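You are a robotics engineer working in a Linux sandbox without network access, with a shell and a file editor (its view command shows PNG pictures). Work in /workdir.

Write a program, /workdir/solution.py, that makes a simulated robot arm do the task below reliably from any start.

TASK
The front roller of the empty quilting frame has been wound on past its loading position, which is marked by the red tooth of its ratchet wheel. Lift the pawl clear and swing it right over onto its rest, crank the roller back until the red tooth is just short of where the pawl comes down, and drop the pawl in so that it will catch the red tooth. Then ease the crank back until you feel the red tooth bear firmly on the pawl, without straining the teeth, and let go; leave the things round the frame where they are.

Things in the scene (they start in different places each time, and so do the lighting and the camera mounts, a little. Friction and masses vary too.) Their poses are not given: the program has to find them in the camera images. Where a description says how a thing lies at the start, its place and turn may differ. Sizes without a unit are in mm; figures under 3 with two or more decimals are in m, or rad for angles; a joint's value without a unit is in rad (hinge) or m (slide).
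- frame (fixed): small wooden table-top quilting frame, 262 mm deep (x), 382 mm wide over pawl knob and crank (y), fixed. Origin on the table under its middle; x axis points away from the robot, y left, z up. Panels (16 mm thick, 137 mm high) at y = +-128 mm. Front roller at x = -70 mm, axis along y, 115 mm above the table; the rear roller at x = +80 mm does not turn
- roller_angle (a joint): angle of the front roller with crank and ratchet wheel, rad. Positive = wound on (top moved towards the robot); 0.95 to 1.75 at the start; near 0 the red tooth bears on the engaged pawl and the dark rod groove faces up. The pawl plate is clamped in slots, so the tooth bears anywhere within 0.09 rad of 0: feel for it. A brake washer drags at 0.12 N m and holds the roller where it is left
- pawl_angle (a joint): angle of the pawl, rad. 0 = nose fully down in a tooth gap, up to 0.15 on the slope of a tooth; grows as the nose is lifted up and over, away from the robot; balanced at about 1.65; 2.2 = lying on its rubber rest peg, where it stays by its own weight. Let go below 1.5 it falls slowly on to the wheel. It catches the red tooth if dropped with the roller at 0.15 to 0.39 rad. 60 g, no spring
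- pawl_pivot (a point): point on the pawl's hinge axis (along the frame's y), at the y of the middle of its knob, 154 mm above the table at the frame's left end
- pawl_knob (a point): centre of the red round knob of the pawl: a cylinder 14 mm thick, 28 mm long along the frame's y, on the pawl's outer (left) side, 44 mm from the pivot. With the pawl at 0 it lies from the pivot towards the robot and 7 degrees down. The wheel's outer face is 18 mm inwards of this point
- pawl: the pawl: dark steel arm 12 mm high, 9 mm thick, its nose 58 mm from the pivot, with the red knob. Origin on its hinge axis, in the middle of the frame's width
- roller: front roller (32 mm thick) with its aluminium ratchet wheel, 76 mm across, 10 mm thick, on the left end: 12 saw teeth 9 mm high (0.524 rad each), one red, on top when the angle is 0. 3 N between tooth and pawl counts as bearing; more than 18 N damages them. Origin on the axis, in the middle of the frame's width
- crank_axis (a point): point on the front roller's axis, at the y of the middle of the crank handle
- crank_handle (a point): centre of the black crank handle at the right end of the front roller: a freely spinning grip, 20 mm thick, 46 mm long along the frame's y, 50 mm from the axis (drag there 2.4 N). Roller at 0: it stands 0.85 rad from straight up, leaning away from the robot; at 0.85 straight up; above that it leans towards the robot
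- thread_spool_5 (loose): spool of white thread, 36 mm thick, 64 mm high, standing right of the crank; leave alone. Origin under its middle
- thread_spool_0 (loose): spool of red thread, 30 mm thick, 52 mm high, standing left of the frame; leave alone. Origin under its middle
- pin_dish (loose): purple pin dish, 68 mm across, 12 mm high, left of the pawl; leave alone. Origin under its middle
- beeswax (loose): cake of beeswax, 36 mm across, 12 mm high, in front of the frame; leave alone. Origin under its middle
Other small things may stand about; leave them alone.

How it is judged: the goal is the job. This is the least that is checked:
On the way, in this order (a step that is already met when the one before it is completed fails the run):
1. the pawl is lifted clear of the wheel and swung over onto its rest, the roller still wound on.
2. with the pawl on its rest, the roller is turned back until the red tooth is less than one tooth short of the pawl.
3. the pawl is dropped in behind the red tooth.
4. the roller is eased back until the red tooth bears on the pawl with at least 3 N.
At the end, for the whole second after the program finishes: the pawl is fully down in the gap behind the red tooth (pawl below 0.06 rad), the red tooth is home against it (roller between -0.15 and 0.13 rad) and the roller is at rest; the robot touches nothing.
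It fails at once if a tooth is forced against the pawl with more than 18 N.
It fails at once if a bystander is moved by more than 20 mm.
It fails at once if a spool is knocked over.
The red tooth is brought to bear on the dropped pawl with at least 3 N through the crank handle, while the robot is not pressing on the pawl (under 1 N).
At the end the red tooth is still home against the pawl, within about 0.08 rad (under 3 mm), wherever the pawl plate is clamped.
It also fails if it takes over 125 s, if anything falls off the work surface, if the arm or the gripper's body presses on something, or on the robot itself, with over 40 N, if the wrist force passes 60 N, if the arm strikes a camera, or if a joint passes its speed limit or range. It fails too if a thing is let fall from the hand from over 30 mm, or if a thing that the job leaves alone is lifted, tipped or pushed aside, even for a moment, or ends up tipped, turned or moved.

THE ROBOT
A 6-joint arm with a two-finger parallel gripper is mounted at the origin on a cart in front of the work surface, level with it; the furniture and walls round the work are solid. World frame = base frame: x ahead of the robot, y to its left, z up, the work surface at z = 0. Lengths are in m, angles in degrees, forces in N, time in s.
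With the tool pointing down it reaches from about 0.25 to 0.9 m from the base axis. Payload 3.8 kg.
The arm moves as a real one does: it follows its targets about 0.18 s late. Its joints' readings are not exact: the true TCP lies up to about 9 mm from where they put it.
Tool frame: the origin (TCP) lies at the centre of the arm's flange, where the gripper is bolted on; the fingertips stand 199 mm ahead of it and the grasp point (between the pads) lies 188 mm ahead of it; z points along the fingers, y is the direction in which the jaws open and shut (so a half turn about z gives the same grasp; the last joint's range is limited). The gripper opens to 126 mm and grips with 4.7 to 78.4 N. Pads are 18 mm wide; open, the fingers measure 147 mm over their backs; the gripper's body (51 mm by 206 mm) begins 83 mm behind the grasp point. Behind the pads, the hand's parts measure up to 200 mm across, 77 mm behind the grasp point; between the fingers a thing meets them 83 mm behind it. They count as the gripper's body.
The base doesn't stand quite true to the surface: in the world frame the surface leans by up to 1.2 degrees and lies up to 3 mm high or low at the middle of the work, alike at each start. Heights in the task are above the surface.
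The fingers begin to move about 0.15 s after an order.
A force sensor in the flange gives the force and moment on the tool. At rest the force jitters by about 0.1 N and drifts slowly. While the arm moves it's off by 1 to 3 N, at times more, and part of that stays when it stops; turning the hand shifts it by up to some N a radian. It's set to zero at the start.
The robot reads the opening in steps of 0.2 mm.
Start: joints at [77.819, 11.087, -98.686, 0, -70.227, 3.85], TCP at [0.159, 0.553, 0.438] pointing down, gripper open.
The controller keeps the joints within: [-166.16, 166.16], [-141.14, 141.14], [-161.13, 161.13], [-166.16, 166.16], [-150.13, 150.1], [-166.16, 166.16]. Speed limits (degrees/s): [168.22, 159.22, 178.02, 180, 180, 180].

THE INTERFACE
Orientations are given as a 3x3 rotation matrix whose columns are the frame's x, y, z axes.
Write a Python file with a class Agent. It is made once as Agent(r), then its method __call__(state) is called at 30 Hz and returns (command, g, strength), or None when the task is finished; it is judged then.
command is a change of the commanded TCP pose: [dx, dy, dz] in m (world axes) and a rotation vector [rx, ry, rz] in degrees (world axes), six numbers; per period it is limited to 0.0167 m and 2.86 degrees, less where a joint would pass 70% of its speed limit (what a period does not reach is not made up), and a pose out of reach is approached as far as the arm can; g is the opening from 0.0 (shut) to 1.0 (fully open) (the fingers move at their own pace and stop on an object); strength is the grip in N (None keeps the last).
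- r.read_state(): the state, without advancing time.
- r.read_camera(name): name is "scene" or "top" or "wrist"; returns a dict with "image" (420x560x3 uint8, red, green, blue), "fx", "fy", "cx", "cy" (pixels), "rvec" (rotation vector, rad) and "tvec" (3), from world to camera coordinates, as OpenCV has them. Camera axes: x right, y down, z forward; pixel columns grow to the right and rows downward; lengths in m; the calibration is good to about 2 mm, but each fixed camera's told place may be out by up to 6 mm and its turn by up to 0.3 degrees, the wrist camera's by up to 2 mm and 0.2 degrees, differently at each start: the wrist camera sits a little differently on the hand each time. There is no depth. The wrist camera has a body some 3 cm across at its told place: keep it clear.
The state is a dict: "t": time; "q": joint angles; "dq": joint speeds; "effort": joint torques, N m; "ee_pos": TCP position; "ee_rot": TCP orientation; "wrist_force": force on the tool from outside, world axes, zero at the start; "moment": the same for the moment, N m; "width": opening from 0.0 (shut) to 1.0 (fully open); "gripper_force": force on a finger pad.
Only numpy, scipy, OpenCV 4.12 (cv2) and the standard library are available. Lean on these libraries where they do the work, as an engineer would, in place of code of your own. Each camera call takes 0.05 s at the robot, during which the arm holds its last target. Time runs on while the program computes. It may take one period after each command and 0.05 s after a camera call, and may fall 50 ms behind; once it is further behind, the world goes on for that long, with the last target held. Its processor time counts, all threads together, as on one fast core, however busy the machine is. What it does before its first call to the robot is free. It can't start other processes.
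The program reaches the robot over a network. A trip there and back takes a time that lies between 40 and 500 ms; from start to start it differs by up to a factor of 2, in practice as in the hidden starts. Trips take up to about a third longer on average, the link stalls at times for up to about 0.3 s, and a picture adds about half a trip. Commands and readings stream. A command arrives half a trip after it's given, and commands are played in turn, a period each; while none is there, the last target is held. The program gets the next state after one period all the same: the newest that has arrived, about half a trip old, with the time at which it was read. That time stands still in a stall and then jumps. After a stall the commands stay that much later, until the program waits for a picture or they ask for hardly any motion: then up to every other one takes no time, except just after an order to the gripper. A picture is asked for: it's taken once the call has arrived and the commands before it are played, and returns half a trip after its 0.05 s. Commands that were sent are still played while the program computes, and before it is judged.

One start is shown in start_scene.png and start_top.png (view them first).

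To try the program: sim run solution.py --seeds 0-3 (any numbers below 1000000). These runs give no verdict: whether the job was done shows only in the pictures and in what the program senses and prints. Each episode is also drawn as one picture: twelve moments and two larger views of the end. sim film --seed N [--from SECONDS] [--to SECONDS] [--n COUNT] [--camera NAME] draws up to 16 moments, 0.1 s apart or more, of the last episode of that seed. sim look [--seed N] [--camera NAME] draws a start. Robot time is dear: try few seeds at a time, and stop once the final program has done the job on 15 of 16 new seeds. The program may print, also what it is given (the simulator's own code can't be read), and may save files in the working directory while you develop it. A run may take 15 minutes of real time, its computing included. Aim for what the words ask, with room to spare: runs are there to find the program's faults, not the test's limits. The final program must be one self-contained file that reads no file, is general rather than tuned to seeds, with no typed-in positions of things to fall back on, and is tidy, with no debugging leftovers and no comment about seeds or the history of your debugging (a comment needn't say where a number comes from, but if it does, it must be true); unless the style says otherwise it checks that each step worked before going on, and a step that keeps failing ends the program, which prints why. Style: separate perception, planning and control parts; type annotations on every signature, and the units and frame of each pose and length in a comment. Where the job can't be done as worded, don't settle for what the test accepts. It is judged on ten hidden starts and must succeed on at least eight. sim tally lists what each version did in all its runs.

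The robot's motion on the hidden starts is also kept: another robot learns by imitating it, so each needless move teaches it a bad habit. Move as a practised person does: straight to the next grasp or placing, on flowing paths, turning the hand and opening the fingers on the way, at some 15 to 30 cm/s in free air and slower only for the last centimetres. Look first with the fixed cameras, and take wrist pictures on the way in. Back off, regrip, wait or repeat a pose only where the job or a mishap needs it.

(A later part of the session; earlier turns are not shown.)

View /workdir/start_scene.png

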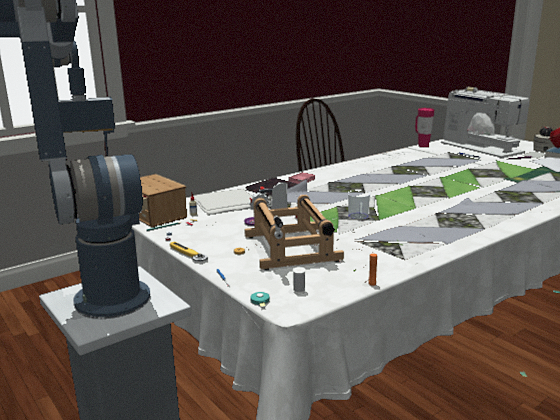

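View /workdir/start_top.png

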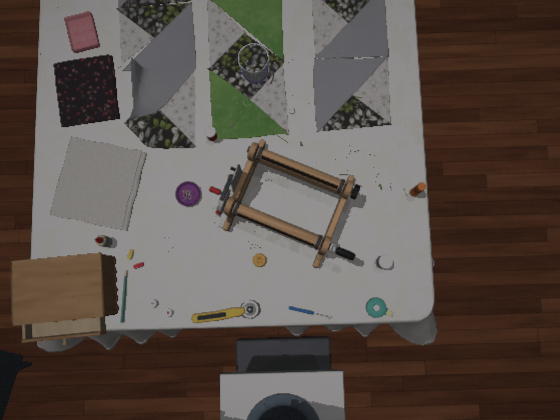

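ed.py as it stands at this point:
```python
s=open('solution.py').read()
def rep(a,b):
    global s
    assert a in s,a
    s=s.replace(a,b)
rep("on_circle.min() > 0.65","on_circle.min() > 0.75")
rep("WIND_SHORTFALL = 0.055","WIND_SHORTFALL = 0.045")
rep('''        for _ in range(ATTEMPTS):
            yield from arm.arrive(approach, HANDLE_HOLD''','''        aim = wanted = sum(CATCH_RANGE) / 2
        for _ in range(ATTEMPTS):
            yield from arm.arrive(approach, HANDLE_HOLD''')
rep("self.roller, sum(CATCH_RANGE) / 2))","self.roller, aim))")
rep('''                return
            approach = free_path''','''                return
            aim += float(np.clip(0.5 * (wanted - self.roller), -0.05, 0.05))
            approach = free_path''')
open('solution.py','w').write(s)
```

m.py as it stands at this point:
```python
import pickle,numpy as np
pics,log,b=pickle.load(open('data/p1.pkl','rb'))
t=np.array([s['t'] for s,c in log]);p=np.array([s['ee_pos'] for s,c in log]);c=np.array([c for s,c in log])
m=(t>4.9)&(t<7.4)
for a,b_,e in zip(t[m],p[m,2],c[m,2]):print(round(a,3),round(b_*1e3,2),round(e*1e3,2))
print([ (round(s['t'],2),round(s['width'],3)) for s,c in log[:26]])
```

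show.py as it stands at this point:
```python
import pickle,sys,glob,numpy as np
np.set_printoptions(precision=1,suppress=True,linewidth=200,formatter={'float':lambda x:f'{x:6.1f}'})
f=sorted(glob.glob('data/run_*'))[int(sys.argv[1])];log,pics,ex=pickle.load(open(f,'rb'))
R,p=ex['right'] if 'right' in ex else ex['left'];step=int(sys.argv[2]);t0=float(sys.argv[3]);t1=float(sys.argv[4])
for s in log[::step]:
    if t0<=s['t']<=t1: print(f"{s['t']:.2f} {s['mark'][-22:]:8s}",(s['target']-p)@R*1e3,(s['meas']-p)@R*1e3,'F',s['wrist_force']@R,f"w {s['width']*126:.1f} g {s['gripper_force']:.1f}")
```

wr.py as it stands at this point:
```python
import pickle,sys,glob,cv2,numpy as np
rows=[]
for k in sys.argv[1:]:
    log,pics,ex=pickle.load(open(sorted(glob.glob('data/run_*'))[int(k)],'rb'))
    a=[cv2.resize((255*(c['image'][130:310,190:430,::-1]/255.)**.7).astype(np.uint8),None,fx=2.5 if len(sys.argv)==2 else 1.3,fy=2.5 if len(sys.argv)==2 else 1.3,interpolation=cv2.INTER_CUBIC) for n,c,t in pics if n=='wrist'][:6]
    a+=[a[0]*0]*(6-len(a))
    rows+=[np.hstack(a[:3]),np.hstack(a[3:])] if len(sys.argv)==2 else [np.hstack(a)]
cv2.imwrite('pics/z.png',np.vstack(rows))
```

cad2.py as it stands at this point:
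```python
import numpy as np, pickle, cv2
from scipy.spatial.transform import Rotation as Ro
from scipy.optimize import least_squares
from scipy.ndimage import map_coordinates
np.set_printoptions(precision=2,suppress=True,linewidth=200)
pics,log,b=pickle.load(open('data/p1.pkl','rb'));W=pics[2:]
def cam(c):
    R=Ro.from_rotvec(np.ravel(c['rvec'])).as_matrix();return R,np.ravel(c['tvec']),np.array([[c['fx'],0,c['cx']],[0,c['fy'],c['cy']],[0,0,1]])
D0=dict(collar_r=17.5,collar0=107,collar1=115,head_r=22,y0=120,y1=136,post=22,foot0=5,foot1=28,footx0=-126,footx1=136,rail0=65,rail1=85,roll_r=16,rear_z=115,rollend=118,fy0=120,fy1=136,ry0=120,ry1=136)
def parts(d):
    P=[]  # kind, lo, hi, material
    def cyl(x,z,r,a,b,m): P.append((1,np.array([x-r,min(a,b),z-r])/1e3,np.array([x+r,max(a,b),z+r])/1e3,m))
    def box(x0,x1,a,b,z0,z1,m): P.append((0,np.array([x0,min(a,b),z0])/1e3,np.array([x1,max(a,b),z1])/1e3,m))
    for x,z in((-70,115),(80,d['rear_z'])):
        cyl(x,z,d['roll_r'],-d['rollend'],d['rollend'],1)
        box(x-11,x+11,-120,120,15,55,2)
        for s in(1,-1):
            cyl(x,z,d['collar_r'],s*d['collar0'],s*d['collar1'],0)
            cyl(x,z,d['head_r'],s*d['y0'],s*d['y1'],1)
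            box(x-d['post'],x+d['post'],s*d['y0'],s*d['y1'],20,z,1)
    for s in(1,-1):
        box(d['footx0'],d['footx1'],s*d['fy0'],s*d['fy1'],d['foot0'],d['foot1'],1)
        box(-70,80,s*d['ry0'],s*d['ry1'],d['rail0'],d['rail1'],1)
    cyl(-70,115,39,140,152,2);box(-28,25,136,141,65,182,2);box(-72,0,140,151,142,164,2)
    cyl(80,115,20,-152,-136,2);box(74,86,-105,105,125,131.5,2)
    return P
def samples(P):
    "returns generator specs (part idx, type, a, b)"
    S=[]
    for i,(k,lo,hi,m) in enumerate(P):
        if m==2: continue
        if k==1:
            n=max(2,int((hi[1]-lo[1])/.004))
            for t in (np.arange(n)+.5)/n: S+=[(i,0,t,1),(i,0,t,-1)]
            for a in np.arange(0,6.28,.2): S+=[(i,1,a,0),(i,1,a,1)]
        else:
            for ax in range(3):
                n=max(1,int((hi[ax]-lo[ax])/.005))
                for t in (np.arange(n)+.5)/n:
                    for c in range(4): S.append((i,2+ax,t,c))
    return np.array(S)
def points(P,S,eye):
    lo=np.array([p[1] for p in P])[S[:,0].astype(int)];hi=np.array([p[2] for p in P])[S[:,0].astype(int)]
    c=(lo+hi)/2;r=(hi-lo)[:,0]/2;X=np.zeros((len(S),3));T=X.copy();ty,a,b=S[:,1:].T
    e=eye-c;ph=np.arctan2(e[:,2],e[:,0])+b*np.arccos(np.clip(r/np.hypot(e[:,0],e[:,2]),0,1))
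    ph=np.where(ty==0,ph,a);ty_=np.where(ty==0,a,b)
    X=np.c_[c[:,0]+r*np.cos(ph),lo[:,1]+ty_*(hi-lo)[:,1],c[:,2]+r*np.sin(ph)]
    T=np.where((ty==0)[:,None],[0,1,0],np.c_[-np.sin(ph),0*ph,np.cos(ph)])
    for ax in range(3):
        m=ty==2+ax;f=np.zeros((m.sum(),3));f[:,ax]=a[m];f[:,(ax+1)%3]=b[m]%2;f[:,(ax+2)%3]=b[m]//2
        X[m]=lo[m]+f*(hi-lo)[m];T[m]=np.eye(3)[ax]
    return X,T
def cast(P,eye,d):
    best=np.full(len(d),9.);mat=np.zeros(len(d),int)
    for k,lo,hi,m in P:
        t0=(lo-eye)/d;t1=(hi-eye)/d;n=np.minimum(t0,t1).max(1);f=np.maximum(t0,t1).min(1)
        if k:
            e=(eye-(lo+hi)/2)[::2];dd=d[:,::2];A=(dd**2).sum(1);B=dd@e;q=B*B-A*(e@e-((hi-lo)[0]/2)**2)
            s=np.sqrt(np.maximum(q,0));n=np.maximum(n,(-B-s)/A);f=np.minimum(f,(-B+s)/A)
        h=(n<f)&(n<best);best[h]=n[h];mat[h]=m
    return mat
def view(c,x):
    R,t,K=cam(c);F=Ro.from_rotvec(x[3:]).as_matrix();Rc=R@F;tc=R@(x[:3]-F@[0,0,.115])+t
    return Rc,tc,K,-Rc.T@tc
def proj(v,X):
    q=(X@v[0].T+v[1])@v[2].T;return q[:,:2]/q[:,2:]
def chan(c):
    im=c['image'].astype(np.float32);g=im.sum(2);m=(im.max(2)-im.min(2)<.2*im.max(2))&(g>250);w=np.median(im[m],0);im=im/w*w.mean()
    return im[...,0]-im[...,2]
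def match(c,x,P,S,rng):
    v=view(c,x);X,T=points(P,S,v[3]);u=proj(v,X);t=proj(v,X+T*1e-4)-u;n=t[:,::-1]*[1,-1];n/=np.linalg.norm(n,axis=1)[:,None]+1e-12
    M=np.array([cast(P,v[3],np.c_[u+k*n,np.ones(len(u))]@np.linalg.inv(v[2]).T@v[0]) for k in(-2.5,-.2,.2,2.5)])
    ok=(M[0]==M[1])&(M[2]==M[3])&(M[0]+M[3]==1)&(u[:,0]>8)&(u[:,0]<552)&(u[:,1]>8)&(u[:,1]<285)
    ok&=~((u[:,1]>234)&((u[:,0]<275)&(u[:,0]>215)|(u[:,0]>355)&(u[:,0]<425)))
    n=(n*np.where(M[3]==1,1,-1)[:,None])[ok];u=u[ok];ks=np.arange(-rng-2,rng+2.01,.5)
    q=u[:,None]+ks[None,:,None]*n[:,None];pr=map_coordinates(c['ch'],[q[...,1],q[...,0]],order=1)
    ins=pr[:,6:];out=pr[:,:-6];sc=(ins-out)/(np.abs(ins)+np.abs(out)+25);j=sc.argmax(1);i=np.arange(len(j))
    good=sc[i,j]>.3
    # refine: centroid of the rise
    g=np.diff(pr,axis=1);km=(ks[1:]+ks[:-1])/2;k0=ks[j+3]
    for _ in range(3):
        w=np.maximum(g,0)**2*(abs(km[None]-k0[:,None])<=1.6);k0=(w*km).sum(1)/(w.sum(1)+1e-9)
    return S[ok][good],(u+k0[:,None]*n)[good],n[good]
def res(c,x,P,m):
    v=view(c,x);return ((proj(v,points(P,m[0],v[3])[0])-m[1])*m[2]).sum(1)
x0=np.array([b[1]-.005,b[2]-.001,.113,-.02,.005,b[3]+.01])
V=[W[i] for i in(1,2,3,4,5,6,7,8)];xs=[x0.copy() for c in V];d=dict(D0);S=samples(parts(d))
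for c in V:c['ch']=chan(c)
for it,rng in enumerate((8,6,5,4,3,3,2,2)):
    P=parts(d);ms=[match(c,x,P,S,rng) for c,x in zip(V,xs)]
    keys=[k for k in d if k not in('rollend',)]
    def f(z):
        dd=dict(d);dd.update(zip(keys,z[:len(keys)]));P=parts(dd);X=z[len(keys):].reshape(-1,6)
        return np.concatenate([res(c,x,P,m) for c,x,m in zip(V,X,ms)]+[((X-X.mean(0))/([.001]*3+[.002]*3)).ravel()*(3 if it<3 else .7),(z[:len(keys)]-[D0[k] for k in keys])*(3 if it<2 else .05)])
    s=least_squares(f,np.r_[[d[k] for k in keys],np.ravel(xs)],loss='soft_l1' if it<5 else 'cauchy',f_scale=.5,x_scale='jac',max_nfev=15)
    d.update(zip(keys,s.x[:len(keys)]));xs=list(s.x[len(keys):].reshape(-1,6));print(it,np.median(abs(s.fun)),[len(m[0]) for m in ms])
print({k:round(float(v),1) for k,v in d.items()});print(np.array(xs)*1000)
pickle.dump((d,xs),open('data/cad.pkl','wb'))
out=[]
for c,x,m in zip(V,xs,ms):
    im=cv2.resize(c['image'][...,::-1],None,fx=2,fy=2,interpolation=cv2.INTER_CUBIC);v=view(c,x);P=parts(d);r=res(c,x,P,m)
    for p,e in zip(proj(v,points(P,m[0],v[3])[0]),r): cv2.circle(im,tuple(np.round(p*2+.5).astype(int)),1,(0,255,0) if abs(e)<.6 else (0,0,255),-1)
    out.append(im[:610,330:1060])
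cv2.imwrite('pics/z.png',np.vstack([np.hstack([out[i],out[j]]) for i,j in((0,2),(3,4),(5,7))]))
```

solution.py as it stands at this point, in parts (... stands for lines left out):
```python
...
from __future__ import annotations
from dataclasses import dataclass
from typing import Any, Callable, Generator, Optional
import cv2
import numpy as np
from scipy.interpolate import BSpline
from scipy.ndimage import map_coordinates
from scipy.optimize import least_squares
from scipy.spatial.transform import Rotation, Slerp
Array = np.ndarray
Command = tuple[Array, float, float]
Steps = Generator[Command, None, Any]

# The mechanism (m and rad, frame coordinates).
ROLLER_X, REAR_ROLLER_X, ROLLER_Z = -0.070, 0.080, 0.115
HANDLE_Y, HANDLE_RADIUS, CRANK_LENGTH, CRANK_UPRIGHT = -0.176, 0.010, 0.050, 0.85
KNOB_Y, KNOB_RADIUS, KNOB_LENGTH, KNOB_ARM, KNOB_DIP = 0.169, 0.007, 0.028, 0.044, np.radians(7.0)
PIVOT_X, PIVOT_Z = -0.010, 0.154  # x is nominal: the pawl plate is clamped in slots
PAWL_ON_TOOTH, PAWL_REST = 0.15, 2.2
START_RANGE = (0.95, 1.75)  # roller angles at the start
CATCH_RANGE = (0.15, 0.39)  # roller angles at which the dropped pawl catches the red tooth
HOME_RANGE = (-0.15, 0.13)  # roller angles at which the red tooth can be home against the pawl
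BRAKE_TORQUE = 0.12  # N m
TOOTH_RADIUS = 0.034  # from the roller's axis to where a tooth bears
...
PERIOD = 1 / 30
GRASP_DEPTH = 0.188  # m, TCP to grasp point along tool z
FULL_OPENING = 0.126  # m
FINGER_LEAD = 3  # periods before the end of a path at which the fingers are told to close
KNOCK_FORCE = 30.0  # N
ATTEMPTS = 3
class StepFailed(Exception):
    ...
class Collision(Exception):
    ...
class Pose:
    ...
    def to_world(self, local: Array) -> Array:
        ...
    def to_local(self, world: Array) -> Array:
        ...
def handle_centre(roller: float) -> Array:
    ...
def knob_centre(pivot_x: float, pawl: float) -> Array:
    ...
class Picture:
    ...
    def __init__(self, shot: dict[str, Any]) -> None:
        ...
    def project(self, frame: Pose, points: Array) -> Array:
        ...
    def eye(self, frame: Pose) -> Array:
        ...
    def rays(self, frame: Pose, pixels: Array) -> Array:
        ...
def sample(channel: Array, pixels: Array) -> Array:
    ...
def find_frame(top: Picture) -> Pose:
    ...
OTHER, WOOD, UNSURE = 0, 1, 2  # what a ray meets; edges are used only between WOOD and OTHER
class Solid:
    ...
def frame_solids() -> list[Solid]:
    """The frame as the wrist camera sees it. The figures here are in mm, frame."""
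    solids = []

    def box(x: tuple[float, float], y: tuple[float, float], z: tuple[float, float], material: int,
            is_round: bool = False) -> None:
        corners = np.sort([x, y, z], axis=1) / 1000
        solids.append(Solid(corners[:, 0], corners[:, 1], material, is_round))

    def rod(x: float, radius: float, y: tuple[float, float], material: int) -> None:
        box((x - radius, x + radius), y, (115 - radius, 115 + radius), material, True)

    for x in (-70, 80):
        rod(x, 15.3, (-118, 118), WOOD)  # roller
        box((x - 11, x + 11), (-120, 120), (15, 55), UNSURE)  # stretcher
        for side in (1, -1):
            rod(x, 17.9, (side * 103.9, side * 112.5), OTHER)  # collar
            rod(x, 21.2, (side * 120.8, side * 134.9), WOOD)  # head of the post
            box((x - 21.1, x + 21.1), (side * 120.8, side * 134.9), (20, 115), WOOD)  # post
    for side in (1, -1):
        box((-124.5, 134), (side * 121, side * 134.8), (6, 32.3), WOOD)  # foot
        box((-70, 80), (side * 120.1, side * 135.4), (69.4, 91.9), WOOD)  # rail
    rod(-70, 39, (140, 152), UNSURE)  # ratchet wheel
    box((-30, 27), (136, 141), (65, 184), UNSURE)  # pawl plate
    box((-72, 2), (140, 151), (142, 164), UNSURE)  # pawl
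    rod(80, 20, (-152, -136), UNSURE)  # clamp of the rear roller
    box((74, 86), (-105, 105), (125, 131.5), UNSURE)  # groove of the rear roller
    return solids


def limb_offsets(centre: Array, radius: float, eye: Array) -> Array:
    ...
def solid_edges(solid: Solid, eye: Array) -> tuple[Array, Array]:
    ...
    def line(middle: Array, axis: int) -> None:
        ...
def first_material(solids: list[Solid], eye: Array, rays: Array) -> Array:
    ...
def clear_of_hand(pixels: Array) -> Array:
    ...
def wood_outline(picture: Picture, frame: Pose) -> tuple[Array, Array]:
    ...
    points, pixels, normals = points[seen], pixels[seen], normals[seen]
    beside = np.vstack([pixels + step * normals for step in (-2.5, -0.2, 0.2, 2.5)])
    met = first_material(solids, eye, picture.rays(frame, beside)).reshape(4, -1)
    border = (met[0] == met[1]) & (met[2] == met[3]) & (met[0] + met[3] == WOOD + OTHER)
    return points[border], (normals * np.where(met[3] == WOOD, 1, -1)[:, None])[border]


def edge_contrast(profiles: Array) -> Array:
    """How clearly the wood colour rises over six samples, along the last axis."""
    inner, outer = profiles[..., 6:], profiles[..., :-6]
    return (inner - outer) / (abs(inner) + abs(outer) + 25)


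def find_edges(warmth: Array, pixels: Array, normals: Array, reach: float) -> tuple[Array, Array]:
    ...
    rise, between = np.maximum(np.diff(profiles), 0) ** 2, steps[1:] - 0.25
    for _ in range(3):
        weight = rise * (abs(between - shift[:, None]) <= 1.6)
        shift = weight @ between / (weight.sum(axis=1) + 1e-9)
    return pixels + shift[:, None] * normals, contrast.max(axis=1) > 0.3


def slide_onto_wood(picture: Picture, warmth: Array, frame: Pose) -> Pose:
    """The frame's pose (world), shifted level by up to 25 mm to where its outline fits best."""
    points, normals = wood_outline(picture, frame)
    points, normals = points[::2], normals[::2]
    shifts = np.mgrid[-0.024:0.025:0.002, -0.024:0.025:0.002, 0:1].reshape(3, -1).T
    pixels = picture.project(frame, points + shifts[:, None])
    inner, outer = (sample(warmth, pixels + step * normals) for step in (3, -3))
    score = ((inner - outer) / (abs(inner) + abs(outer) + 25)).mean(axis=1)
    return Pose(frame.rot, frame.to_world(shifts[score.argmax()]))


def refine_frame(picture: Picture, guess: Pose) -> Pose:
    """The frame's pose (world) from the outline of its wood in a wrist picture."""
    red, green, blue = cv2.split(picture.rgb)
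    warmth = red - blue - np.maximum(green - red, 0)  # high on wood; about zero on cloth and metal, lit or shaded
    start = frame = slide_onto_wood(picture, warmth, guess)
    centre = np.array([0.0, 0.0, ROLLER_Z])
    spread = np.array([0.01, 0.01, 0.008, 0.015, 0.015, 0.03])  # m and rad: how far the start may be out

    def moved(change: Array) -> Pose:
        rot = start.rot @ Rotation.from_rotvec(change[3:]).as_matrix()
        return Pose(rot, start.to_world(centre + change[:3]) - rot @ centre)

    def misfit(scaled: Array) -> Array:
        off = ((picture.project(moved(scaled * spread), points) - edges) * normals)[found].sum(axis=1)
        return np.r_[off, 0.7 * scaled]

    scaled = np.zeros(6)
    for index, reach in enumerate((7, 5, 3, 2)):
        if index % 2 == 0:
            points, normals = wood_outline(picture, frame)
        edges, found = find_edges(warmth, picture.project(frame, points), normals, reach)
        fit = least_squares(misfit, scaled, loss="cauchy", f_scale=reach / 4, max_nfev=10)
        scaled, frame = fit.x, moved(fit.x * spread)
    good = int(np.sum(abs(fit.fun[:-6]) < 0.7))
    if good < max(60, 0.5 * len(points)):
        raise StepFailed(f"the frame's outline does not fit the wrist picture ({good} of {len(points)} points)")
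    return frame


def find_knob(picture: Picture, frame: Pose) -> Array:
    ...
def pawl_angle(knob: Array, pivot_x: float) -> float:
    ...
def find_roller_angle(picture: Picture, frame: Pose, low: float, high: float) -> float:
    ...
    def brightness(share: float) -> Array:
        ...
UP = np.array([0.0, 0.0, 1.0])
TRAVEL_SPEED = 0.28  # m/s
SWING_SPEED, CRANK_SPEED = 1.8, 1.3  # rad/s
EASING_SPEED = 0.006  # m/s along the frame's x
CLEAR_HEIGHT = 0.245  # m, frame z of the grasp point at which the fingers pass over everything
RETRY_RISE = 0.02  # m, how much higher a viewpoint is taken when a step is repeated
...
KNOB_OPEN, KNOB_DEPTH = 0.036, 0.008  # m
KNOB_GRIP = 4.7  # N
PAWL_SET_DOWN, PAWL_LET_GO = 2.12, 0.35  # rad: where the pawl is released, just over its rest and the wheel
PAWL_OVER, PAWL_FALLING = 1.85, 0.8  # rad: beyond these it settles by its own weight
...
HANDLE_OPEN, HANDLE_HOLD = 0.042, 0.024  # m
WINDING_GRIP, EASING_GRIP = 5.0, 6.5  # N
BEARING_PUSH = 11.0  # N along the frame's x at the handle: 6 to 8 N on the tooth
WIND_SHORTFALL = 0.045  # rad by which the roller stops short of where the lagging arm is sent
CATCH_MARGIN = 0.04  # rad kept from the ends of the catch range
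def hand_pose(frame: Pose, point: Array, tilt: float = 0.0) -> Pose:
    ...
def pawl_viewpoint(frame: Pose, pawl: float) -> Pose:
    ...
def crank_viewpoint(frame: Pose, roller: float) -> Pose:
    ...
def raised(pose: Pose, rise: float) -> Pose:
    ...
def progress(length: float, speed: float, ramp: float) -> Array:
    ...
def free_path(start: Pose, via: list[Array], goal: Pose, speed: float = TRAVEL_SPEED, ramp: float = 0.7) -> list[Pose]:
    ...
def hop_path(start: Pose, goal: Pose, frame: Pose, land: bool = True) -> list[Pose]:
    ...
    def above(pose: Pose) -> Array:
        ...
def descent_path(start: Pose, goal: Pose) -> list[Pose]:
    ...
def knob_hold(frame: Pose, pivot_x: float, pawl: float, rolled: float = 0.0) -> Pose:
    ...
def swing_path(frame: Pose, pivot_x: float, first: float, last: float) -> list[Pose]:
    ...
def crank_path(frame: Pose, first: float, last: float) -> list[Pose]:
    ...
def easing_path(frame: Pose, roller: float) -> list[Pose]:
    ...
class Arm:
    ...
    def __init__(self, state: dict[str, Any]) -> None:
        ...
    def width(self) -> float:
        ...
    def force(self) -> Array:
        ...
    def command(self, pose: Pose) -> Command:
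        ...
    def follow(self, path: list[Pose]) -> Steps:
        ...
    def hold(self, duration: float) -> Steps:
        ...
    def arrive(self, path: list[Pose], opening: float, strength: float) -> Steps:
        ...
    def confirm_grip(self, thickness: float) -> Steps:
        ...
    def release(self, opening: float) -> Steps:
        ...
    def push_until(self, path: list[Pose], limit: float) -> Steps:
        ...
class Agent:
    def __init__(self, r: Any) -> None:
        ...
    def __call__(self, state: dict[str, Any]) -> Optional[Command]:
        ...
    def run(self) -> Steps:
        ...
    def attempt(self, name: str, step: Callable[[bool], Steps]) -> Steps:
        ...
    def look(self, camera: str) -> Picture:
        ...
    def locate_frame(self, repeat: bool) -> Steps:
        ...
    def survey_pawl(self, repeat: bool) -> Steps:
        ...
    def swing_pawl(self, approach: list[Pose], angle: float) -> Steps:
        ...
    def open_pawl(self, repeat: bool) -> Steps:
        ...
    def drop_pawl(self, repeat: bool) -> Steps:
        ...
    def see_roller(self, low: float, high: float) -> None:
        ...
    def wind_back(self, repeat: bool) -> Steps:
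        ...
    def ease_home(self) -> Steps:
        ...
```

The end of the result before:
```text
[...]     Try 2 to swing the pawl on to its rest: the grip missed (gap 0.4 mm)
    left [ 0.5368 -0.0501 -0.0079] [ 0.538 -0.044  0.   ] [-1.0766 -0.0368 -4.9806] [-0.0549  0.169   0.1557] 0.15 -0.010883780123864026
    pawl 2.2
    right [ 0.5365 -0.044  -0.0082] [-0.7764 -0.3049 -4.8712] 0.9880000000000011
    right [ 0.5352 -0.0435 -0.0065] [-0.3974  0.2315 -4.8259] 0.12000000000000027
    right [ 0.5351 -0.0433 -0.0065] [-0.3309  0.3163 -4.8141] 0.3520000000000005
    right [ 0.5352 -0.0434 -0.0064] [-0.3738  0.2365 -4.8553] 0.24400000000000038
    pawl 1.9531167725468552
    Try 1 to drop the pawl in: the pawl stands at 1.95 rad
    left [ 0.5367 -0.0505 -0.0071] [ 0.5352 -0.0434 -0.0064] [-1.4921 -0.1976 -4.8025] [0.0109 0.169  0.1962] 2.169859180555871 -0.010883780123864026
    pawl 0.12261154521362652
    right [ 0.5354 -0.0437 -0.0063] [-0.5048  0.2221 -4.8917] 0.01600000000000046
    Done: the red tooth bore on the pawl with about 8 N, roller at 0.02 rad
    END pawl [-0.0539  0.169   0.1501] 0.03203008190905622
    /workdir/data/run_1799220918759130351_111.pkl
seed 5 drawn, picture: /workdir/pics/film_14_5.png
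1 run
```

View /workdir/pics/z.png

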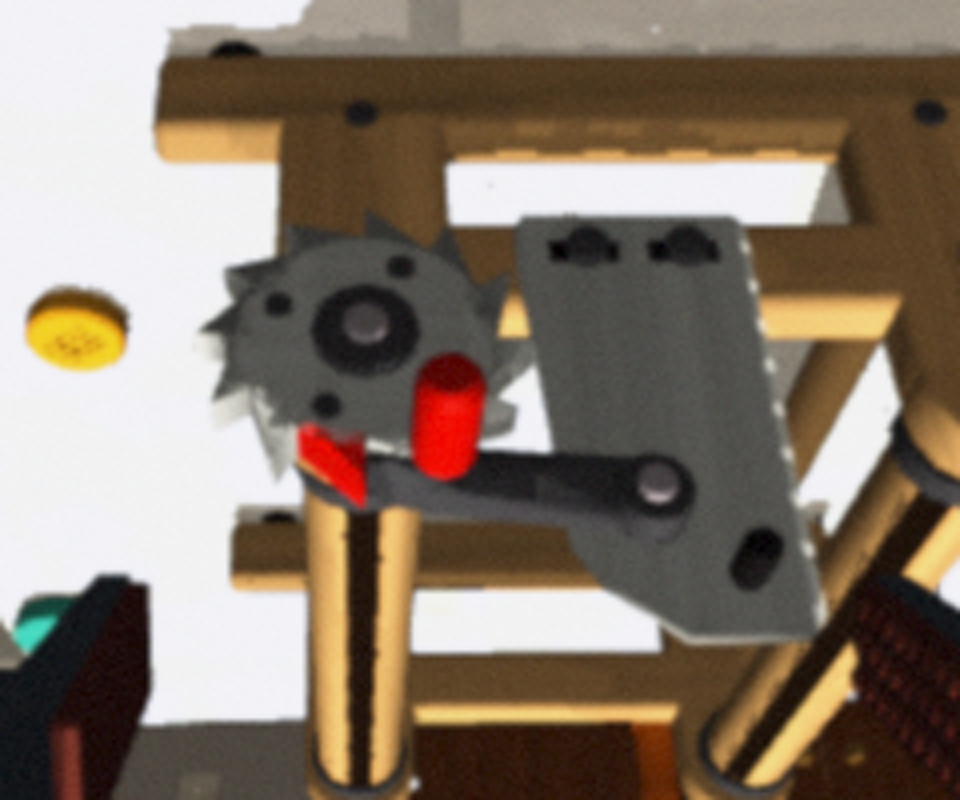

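```bash
cd /workdir; cat > vis.py <<'E'
import sys,glob,pickle,cv2,numpy as np
import marg;S=marg.S
out=[]
S_ref=S.refine_frame
exec(marg.src.replace("if good < max(","if 0 and good < max("),S.__dict__)
for k,i in eval(sys.argv[1]):
    log,pics,ex=pickle.load(open(sorted(glob.glob('data/run_*'))[k],'rb'));P=[S.Picture(c) for n,c,t in pics]
    r=S.find_frame(P[0]);p=P[i];f=S.refine_frame(p,r);print(S.INFO[-1],f.pos*1e3,S.Rotation.from_matrix(f.rot).as_rotvec(degrees=True))
    pts,n=S.wood_outline(p,f);R,G,B=cv2.split(p.rgb);w=R-B-np.maximum(G-R,0);u=p.project(f,pts);e,ok=S.find_edges(w,u,n,2);d=((e-u)*n).sum(1)
    print('found',ok.mean(),np.percentile(d[ok],[10,25,50,75,90]))
    for im in (p.rgb[...,::-1].clip(0,255).astype(np.uint8),cv2.cvtColor((w*2+50).clip(0,255).astype(np.uint8),cv2.COLOR_GRAY2BGR)):
        im=cv2.resize(im,None,fx=3,fy=3,interpolation=cv2.INTER_CUBIC)
        for q,o,x in zip(u,ok,d): cv2.circle(im,tuple((q*3+1).round().astype(int)),2,(255,0,0) if not o else (0,255,0) if abs(x)<.7 else (0,0,255),-1)
        out.append(im[380:900,600:1500])
cv2.imwrite('pics/z.png',np.vstack([np.hstack(out[i:i+2]) for i in range(0,len(out),2)]))
E
python3 vis.py "[(-1,1),(-1,2),(4,1)]"
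```

View /workdir/pics/z.png

```text
fit 60/121 [536.6 -50.1  -6.9] [-1.3 -0.1 -5.1]
found 0.5950413223140496 [-0.6 -0.1  0.1  0.3  0.7]
fit 66/126 [536.6 -50.1  -8.1] [-1.1  0.  -5.1]
found 0.6141732283464567 [-0.8 -0.3 -0.   0.2  0.5]
fit 91/120 [593.6   6.1  -7.6] [-1.   0.6 11.3]
found 0.8925619834710744 [-0.7 -0.2  0.1  0.3  0.5]
```

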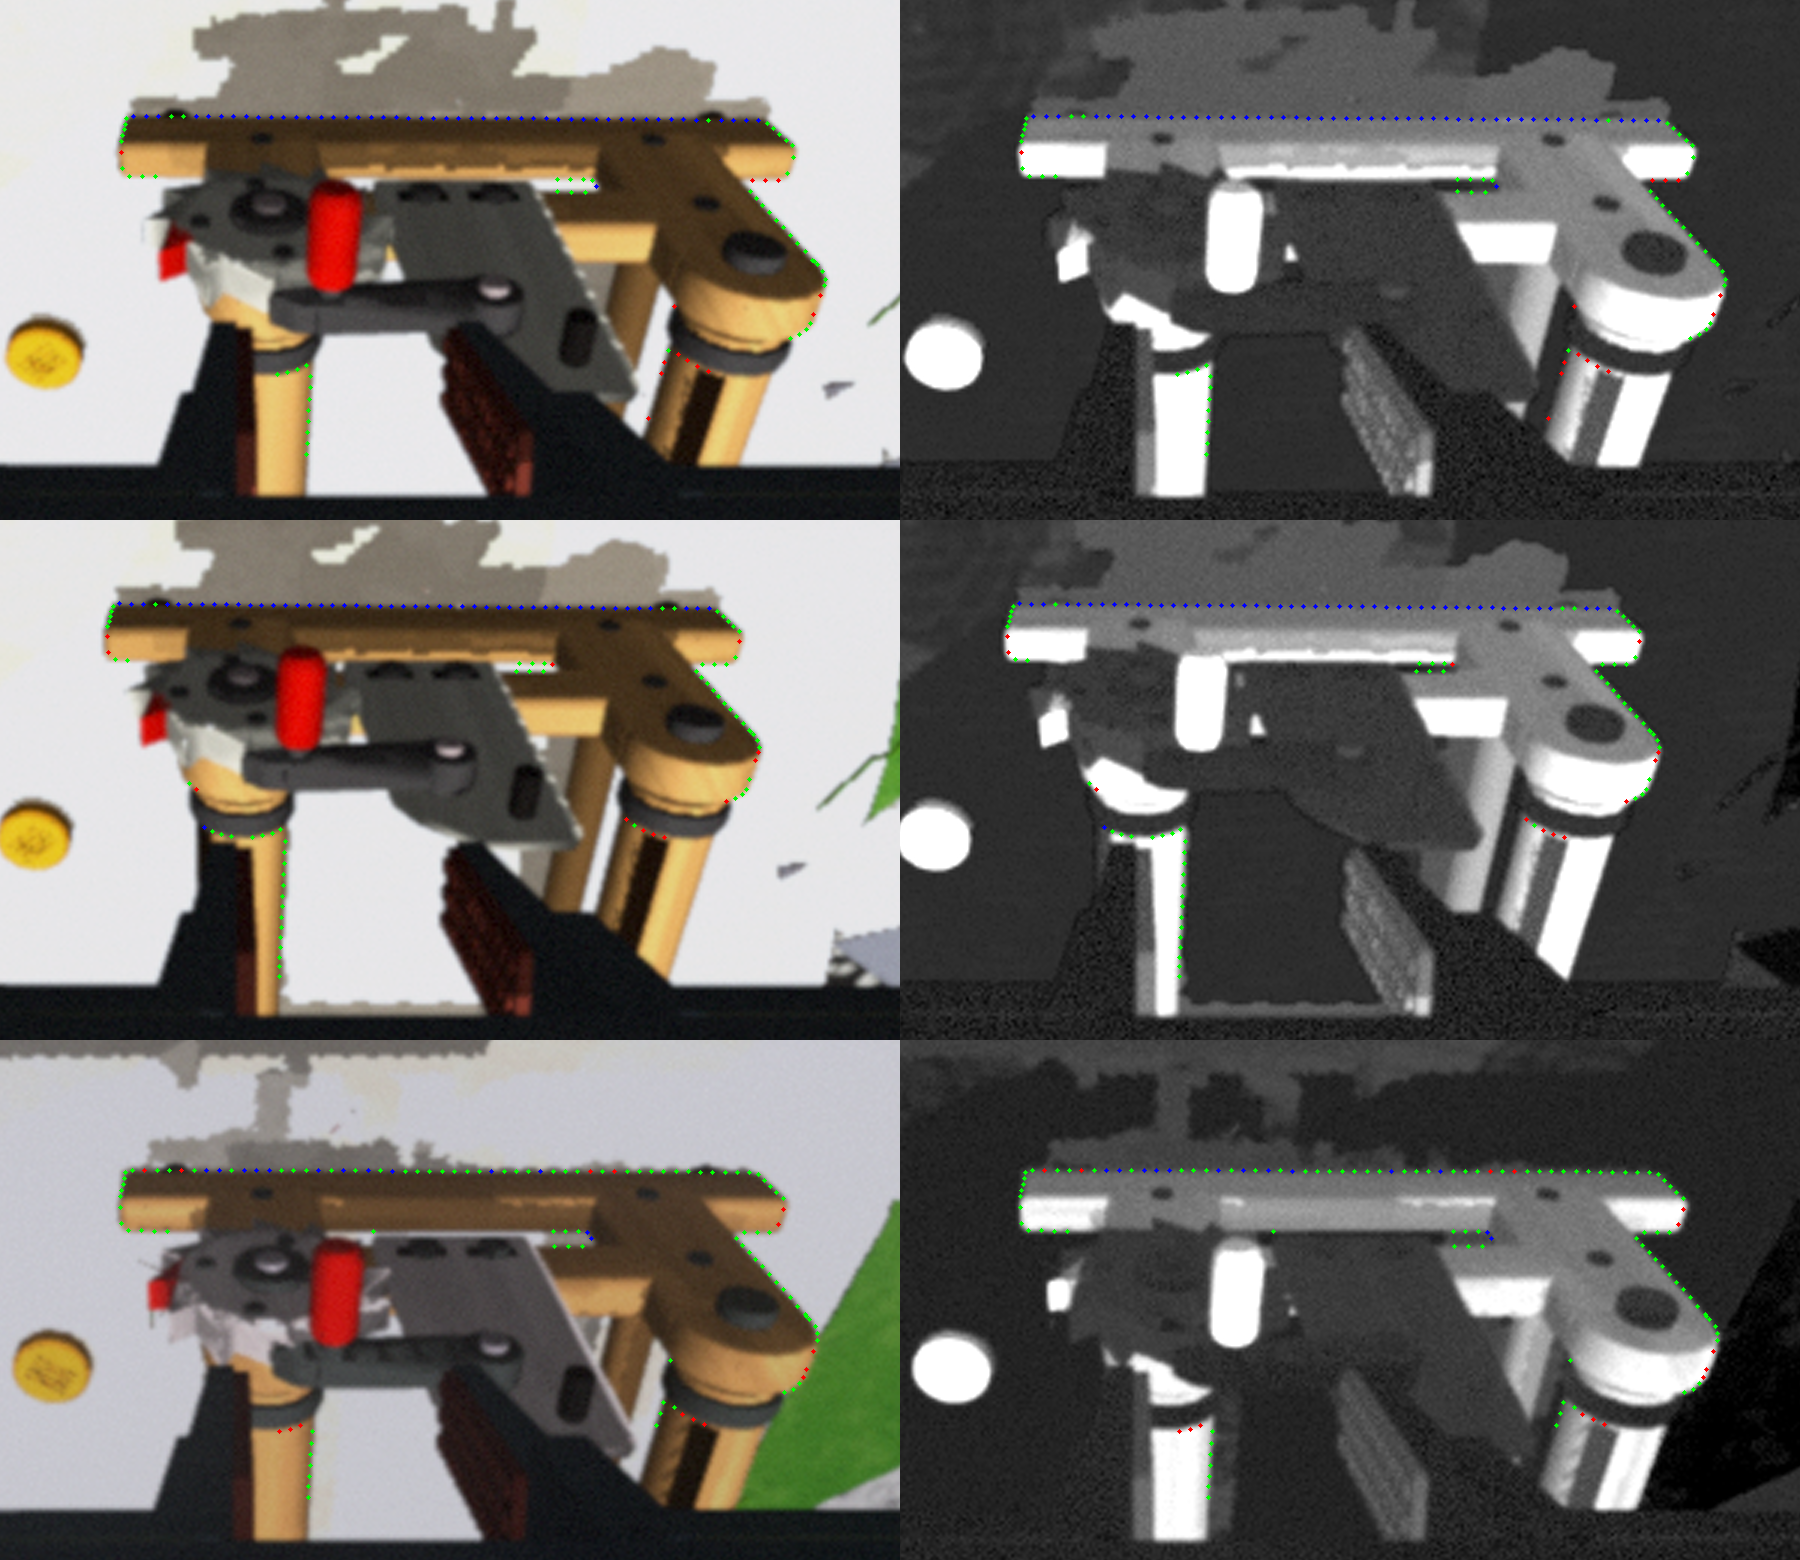

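```bash
cd /workdir; python3 marg.py -10 | grep top | sed 's/knob//g' > before.txt; cat > ed.py <<'E'
s=open('solution.py').read()
def rep(a,b):
    global s
    assert a in s,a
    s=s.replace(a,b)
a=s.index('def edge_contrast(');b=s.index('def slide_onto_wood(')
s=s[:a]+'''def woodiness(rgb: Array) -> Array:
    """Saturation towards orange of colours: about 0.5 on wood and 0 on cloth and metal, lit or shaded."""
    red, green, blue = np.moveaxis(rgb, -1, 0)
    return np.clip((red - blue - np.maximum(green - red, 0)) / (red + 15), 0, 0.5)


def find_edges(picture: Picture, pixels: Array, normals: Array, reach: float) -> tuple[Array, Array]:
    """The wood's edge (px) within `reach` px of each pixel along its normal, and whether there is one."""
    steps = np.arange(-reach - 2, reach + 2.01, 0.5)
    lines = pixels[:, None] + steps[:, None] * normals[:, None]
    colours = np.dstack([sample(picture.rgb[..., channel], lines) for channel in range(3)])
    wood = woodiness(colours)
    contrast = wood[:, 6:] - wood[:, :-6]
    shift = steps[contrast.argmax(axis=1) + 3]
    change, between = (np.diff(colours, axis=1) ** 2).sum(axis=2), steps[1:] - 0.25
    for _ in range(3):  # settle on the middle of the change of colour
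        weight = change * (abs(between - shift[:, None]) <= 1.6)
        shift = weight @ between / (weight.sum(axis=1) + 1e-9)
    return pixels + shift[:, None] * normals, contrast.max(axis=1) > 0.15


'''+s[b:]
rep("def slide_onto_wood(picture: Picture, warmth: Array, frame: Pose)","def slide_onto_wood(picture: Picture, frame: Pose)")
rep('''    inner, outer = (sample(warmth, pixels + step * normals) for step in (3, -3))
    score = ((inner - outer) / (abs(inner) + abs(outer) + 25)).mean(axis=1)
''','''    wood = woodiness(picture.rgb)
    score = (sample(wood, pixels + 3 * normals) - sample(wood, pixels - 3 * normals)).mean(axis=1)
''')
a=s.index("    red, green, blue = cv2.split(picture.rgb)\n    warmth");b=s.index("    start = frame = slide")
s=s[:a]+s[b:]
rep("slide_onto_wood(picture, warmth, guess)","slide_onto_wood(picture, guess)")
rep("find_edges(warmth, picture.project","find_edges(picture, picture.project")
open('solution.py','w').write(s)
c=open('cad2.py').read()
a=c.index("    n=(n*np.where");b=c.index("def res(")
c=c[:a]+'''    n=(n*np.where(M[3]==1,1,-1)[:,None])[ok];u=u[ok]
    e,good=SOL.find_edges(c['pic'],u,n,rng)
    return S[ok][good],e[good],n[good]
'''+c[b:]
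c=c.replace("c['ch']=chan(c)","c['pic']=SOL.Picture(c)").replace("import numpy as np,","import solution as SOL\nimport numpy as np,").replace("'rollend',)","'rollend','rear_z')").replace("cad.pkl","cad3.pkl")
open('cad3.py','w').write(c)
E
python3 ed.py; python3 cad3.py; sed 's/cad.pkl/cad3.pkl/' > m.py <<'E'
exec(open('cad2.py').read().split('x0=np.array')[0])
d,xs=pickle.load(open('data/cad.pkl','rb'));X=dict(zip((1,2,3,4,5,6,7,8),xs))
def tri(obs):
    f=lambda P:np.concatenate([proj(view(W[i],X[i]),P[None])[0]-(u,v) for i,u,v in obs])
    s=least_squares(f,[0,0,.1]);return s.x*1000,s.fun
def Z(i,x0,y0,ox,oy,u,v): return (i,x0+(u-ox+.5)/4-.5,y0+(v-oy+.5)/4-.5)
A=lambda u,v:Z(3,200,110,0,0,u,v);B=lambda u,v:Z(4,140,90,880,0,u,v);C=lambda u,v:Z(2,210,160,0,600,u,v)
print('knob',tri([A(341,336),B(1170,197),C(383,966)]))
print('pivot',tri([A(558,403),B(1376,272)]))
print('hub',tri([A(252,255),B(1123,252),C(272,968)]))
E
python3 m.py
```

```text
0 0.2630641485082814 [81, 68, 244, 116, 271, 234, 248, 351]
1 0.2542330658716 [79, 47, 241, 116, 269, 240, 249, 363]
2 0.23065900472749354 [83, 47, 241, 104, 271, 239, 250, 367]
3 0.22072745441873282 [76, 44, 241, 114, 269, 234, 240, 355]
4 0.2178657451420731 [83, 45, 239, 102, 267, 235, 241, 366]
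5 0.1764513892248224 [82, 44, 239, 101, 268, 232, 243, 366]
6 0.1657654367644064 [78, 45, 241, 113, 267, 215, 224, 364]
7 0.16367699369327485 [78, 45, 242, 112, 270, 210, 218, 360]
{'collar_r': 17.8, 'collar0': 103.6, 'collar1': 112.4, 'head_r': 21.5, 'y0': 120.4, 'y1': 134.6, 'post': 21.3, 'foot0': 3.3, 'foot1': 32.9, 'footx0': -124.5, 'footx1': 134.5, 'rail0': 68.3, 'rail1': 92.4, 'roll_r': 16.0, 'rear_z': 115.0, 'rollend': 118.0, 'fy0': 120.7, 'fy1': 134.5, 'ry0': 120.0, 'ry1': 134.7}
[[ 572.42  -69.78  109.85  -11.46    2.33 -289.05]
 [ 573.25  -70.41  110.76  -18.72    1.9  -282.85]
 [ 573.59  -69.61  112.91  -20.87    1.21 -285.44]
 [ 572.11  -69.24  111.02  -12.58    1.87 -285.15]
 [ 571.36  -67.69  109.34  -13.13    6.8  -284.57]
 [ 571.22  -67.07  109.81   -3.04    2.58 -283.78]
 [ 571.47  -67.16  110.12   -2.93    2.65 -284.36]
 [ 572.43  -66.29  111.09   -2.46   -2.49 -282.41]]
knob (array([-50.38, 168.42, 149.8 ]), array([-0.17, -0.08,  0.02, -0.12,  0.14,  0.16]))
pivot (array([ -6.9 , 152.47, 154.14]), array([-0.08,  0.02,  0.08, -0.02]))
hub (array([-69.57, 155.76, 114.93]), array([-0.43, -0.45, -0.38, -0.39,  0.73,  0.7 ]))
```

```bash
cd /workdir; cat > ed.py <<'E'
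s=open('solution.py').read()
def rep(a,b):
    global s
    assert a in s,a
    s=s.replace(a,b)
rep("rod(x, 15.3,","rod(x, 16,")
rep("17.9, (side * 103.9, side * 112.5)","17.8, (side * 103.6, side * 112.4)")
rep("21.2, (side * 120.8, side * 134.9)","21.5, (side * 120.4, side * 134.6)")
rep("(x - 21.1, x + 21.1), (side * 120.8, side * 134.9)","(x - 21.3, x + 21.3), (side * 120.4, side * 134.6)")
rep("(-124.5, 134), (side * 121, side * 134.8), (6, 32.3)","(-124.5, 134.5), (side * 120.7, side * 134.5), (3.3, 32.9)")
rep("(side * 120.1, side * 135.4), (69.4, 91.9)","(side * 120, side * 134.7), (68.3, 92.4)")
rep("= 0.169, 0.007","= 0.1685, 0.007")
rep("max(60, 0.5 * len(points))","max(45, 0.4 * len(points))")
open('solution.py','w').write(s)
E
python3 ed.py; cat before.txt; echo; python3 marg.py -10 | grep -e top -e EXC| sed 's/knob//g'; python3 vis.py "[(-1,1),(4,3),(8,4)]"
```

```bash
cd /workdir; cat > cons.py <<'E'
import glob,pickle,numpy as np,solution as S
np.set_printoptions(precision=1,suppress=True,linewidth=200)
rng=np.random.default_rng(0)
for f in sorted(glob.glob('data/run_*'))[1:]:
    log,pics,ex=pickle.load(open(f,'rb'));P=[S.Picture(c) for n,c,t in pics]
    r=S.find_frame(P[0]);l=S.refine_frame(P[1],r);k=l.to_world(S.find_knob(P[1],l));E=[];bad=0
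    for _ in range(12):
        g=S.Pose(S.Rotation.from_euler('z',rng.uniform(-2.5,2.5),degrees=True).as_matrix()@r.rot,l.pos*[1,1,0]+rng.uniform(-1,1,3)*[.02,.02,.006])
        try: m=S.refine_frame(P[1],g);E.append(abs(m.to_world(S.find_knob(P[1],m))-k)*1e3)
        except S.StepFailed: bad+=1
    print((r.pos-l.pos)*1e3,np.max(E,0),bad)
E
python3 cons.py
```

```text
877.pkl top 0.78 | fit 115/119 |  0.79 0.22 [-51.2 149.3] |  0.92 0.23 [ 13.1 193.4] |  0.89 0.21 [-51.4 159.1] | fit 190/197 | hdl 1.42 1.616 | fit 158/176 | hdl 1.51 0.316 | fit 160/169 | hdl 1.44 -0.096
347.pkl top 0.76 | fit 114/119 |  0.80 0.30 [-54.2 152.3] |  0.87 0.38 [  8.1 196.3] |  0.87 0.35 [-55.  156.7] | fit 173/193 | hdl 1.22 1.212 | fit 153/176 | hdl 1.47 0.324 | fit 158/172 | hdl 1.27 0.000
798.pkl top 0.77 | fit 108/115 |  0.83 0.12 [-54.4 155.1] |  0.92 0.22 [  9.8 191.8] |  0.91 0.22 [-54.1 152.8] | fit 172/191 | hdl 1.56 1.036 | fit 149/176 | hdl 1.99 0.304 | fit 167/187 | hdl 1.55 0.024
576.pkl top 0.77 | fit 91/120 |  0.78 0.23 [-55.2 154.2] |  0.93 0.27 [  9.2 190.3] |  0.87 0.26 [-54.9 153.1] | fit 165/233 | hdl 1.03 1.448 | fit 155/176 | hdl 1.63 0.292 | fit 153/186 | hdl 1.21 0.012
722.pkl top 0.79 | fit 112/116 |  0.80 0.23 [-52.8 155.4] |  0.89 0.10 [ 11.6 192.4] |  0.86 0.10 [-53.1 158.6] | fit 177/198 | hdl 1.56 1.436 | fit 162/178 | hdl 1.84 0.280 | fit 153/170 | hdl 1.65 -0.060
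_70.pkl top 0.78 | fit 110/117 |  0.71 0.45 [-56.2 157.1] |  0.85 0.47 [  8.8 193.4] |  0.84 0.43 [-56.1 158.3] | fit 197/224 | hdl 1.05 1.648 | fit 162/176 | hdl 1.36 0.232 | fit 175/189 | hdl 1.10 0.068
_26.pkl top 0.78 | fit 120/127 |  0.83 0.16 [-56.1 154.3] |  0.89 0.20 [  8.5 194.5] |  0.88 0.18 [-55.7 164.9] | fit 176/191 | hdl 1.68 1.436 | fit 160/177 | hdl 2.09 0.208 | fit 175/188 | hdl 1.74 0.056
491.pkl top 0.78 | fit 118/130 |  0.79 0.13 [-52.7 156.5] |  0.89 0.16 [ 11.  194.6] |  0.88 0.15 [-52.8 156.9] | fit 153/198 | hdl 1.86 1.436 | fit 146/176 | hdl 1.96 0.272 | fit 144/169 | hdl 1.78 -0.016
230.pkl top 0.77 | fit 113/119 |  0.82 0.12 [-52.2 150.2] |  0.89 0.11 [ 11.3 194.5] |  0.86 0.10 [-52.8 157.6] | fit 177/196 | hdl 1.55 1.100 | fit 154/178 | hdl 1.66 0.284 | fit 149/170 | hdl 1.52 -0.080
111.pkl top 0.78 | fit 60/121

877.pkl top 0.78 | fit 106/115 |  0.79 0.23 [-50.2 149.4] |  0.89 0.23 [ 14.  195.3] |  0.88 0.21 [-50.4 159.6] | fit 155/188 | hdl 1.40 1.592 | fit 149/185 | hdl 1.53 0.304 | fit 159/189 | hdl 1.44 -0.088
347.pkl top 0.76 | fit 113/119 |  0.79 0.30 [-53.2 153. ] |  0.85 0.39 [  8.9 199.2] |  0.84 0.35 [-54.2 158.3] | fit 150/190 | hdl 1.21 1.192 | fit 143/187 | hdl 1.50 0.308 | fit 144/190 | hdl 1.28 0.004
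798.pkl top 0.77 | fit 88/116 |  0.84 0.12 [-54.6 154.7] |  0.94 0.22 [  9.7 190.6] |  0.91 0.22 [-54.2 152.2] | fit 164/190 | hdl 1.56 1.024 | fit 127/178 | hdl 2.00 0.308 | fit 147/189 | hdl 1.58 0.004
576.pkl top 0.77 | fit 104/119 |  0.79 0.23 [-54.3 155.1] |  0.91 0.28 [ 10.1 192.4] |  0.87 0.25 [-54.  153.7] | fit 151/197 | hdl 1.03 1.436 | fit 142/183 | hdl 1.65 0.284 | fit 150/187 | hdl 1.23 0.016
722.pkl top 0.79 | fit 102/120 |  0.79 0.22 [-51.9 156.4] |  0.85 0.11 [ 12.2 195.4] |  0.83 0.10 [-52.3 160.4] | fit 160/188 | hdl 1.55 1.420 | fit 146/186 | hdl 1.87 0.264 | fit 165/188 | hdl 1.66 -0.056
_70.pkl top 0.78 | fit 104/119 |  0.71 0.41 [-55.8 156.9] |  0.85 0.47 [  9.2 193.3] |  0.83 0.42 [-55.7 158.1] | fit 161/196 | hdl 1.05 1.632 | fit 146/185 | hdl 1.37 0.220 | fit 148/188 | hdl 1.11 0.060
_26.pkl top 0.78 | fit 105/126 |  0.84 0.16 [-55.6 152.6] |  0.92 0.20 [  9.1 192.4] |  0.90 0.18 [-55.2 162.4] | fit 157/191 | hdl 1.67 1.424 | fit 145/188 | hdl 2.11 0.204 | fit 151/190 | hdl 1.77 0.060
491.pkl top 0.78 | fit 114/130 |  0.79 0.13 [-52.5 156. ] |  0.89 0.16 [ 11.1 194.5] |  0.89 0.15 [-52.6 155.9] | fit 163/188 | hdl 1.85 1.428 | fit 145/186 | hdl 1.95 0.272 | fit 149/187 | hdl 1.80 -0.004
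230.pkl top 0.77 | fit 94/117 |  0.81 0.13 [-50.4 150.8] |  0.86 0.11 [ 12.9 197.7] |  0.84 0.10 [-51.1 159.1] | fit 161/193 | hdl 1.55 1.084 | fit 144/188 | hdl 1.69 0.264 | fit 150/188 | hdl 1.53 -0.068
EXC the pawl  is not seen
111.pkl top 0.78 | fit 105/118 |  0.82 0.10 [-54. 157.] |  0.86 0.09 [-54.4 157.1] |  127.04 1.06 [ 763.  -952.4]
fit 105/118 [536.8 -50.4  -5.1] [-1.8 -0.1 -4.7]
Traceback (most recent call last):
  File "/workdir/vis.py", line 9, in <module>
    pts,n=S.wood_outline(p,f);R,G,B=cv2.split(p.rgb);w=R-B-np.maximum(G-R,0);u=p.project(f,pts);e,ok=S.find_edges(w,u,n,2);d=((e-u)*n).sum(1)
                                                                                                     ~~~~~~~~~~~~^^^^^^^^^
  File "<string>", line 270, in find_edges
AttributeError: 'numpy.ndarray' object has no attribute 'rgb'
```

```text
[9.4 9.5 2. ] [0.  0.  0.1] 0
[ 1.7 16.5  2.8] [0.  0.  0.1] 0
[ 6.  -0.8  6.3] [0.  0.1 0.1] 0
[-4.6 10.4  7.1] [0.  0.1 0.2] 0
[ 9.2 11.2  2.7] [0.  0.1 0.1] 0
[ 3.8 16.   4. ] [0. 0. 0.] 0
[-0.9 -1.1  4.4] [0.1 0.2 0.3] 0
[-4.2  2.5  4.8] [0.  0.  0.1] 0
[ 8.4 14.4  0.8] [0.  0.1 0.1] 0
[1.2 6.4 5.1] [0.  0.1 0.1] 0
```

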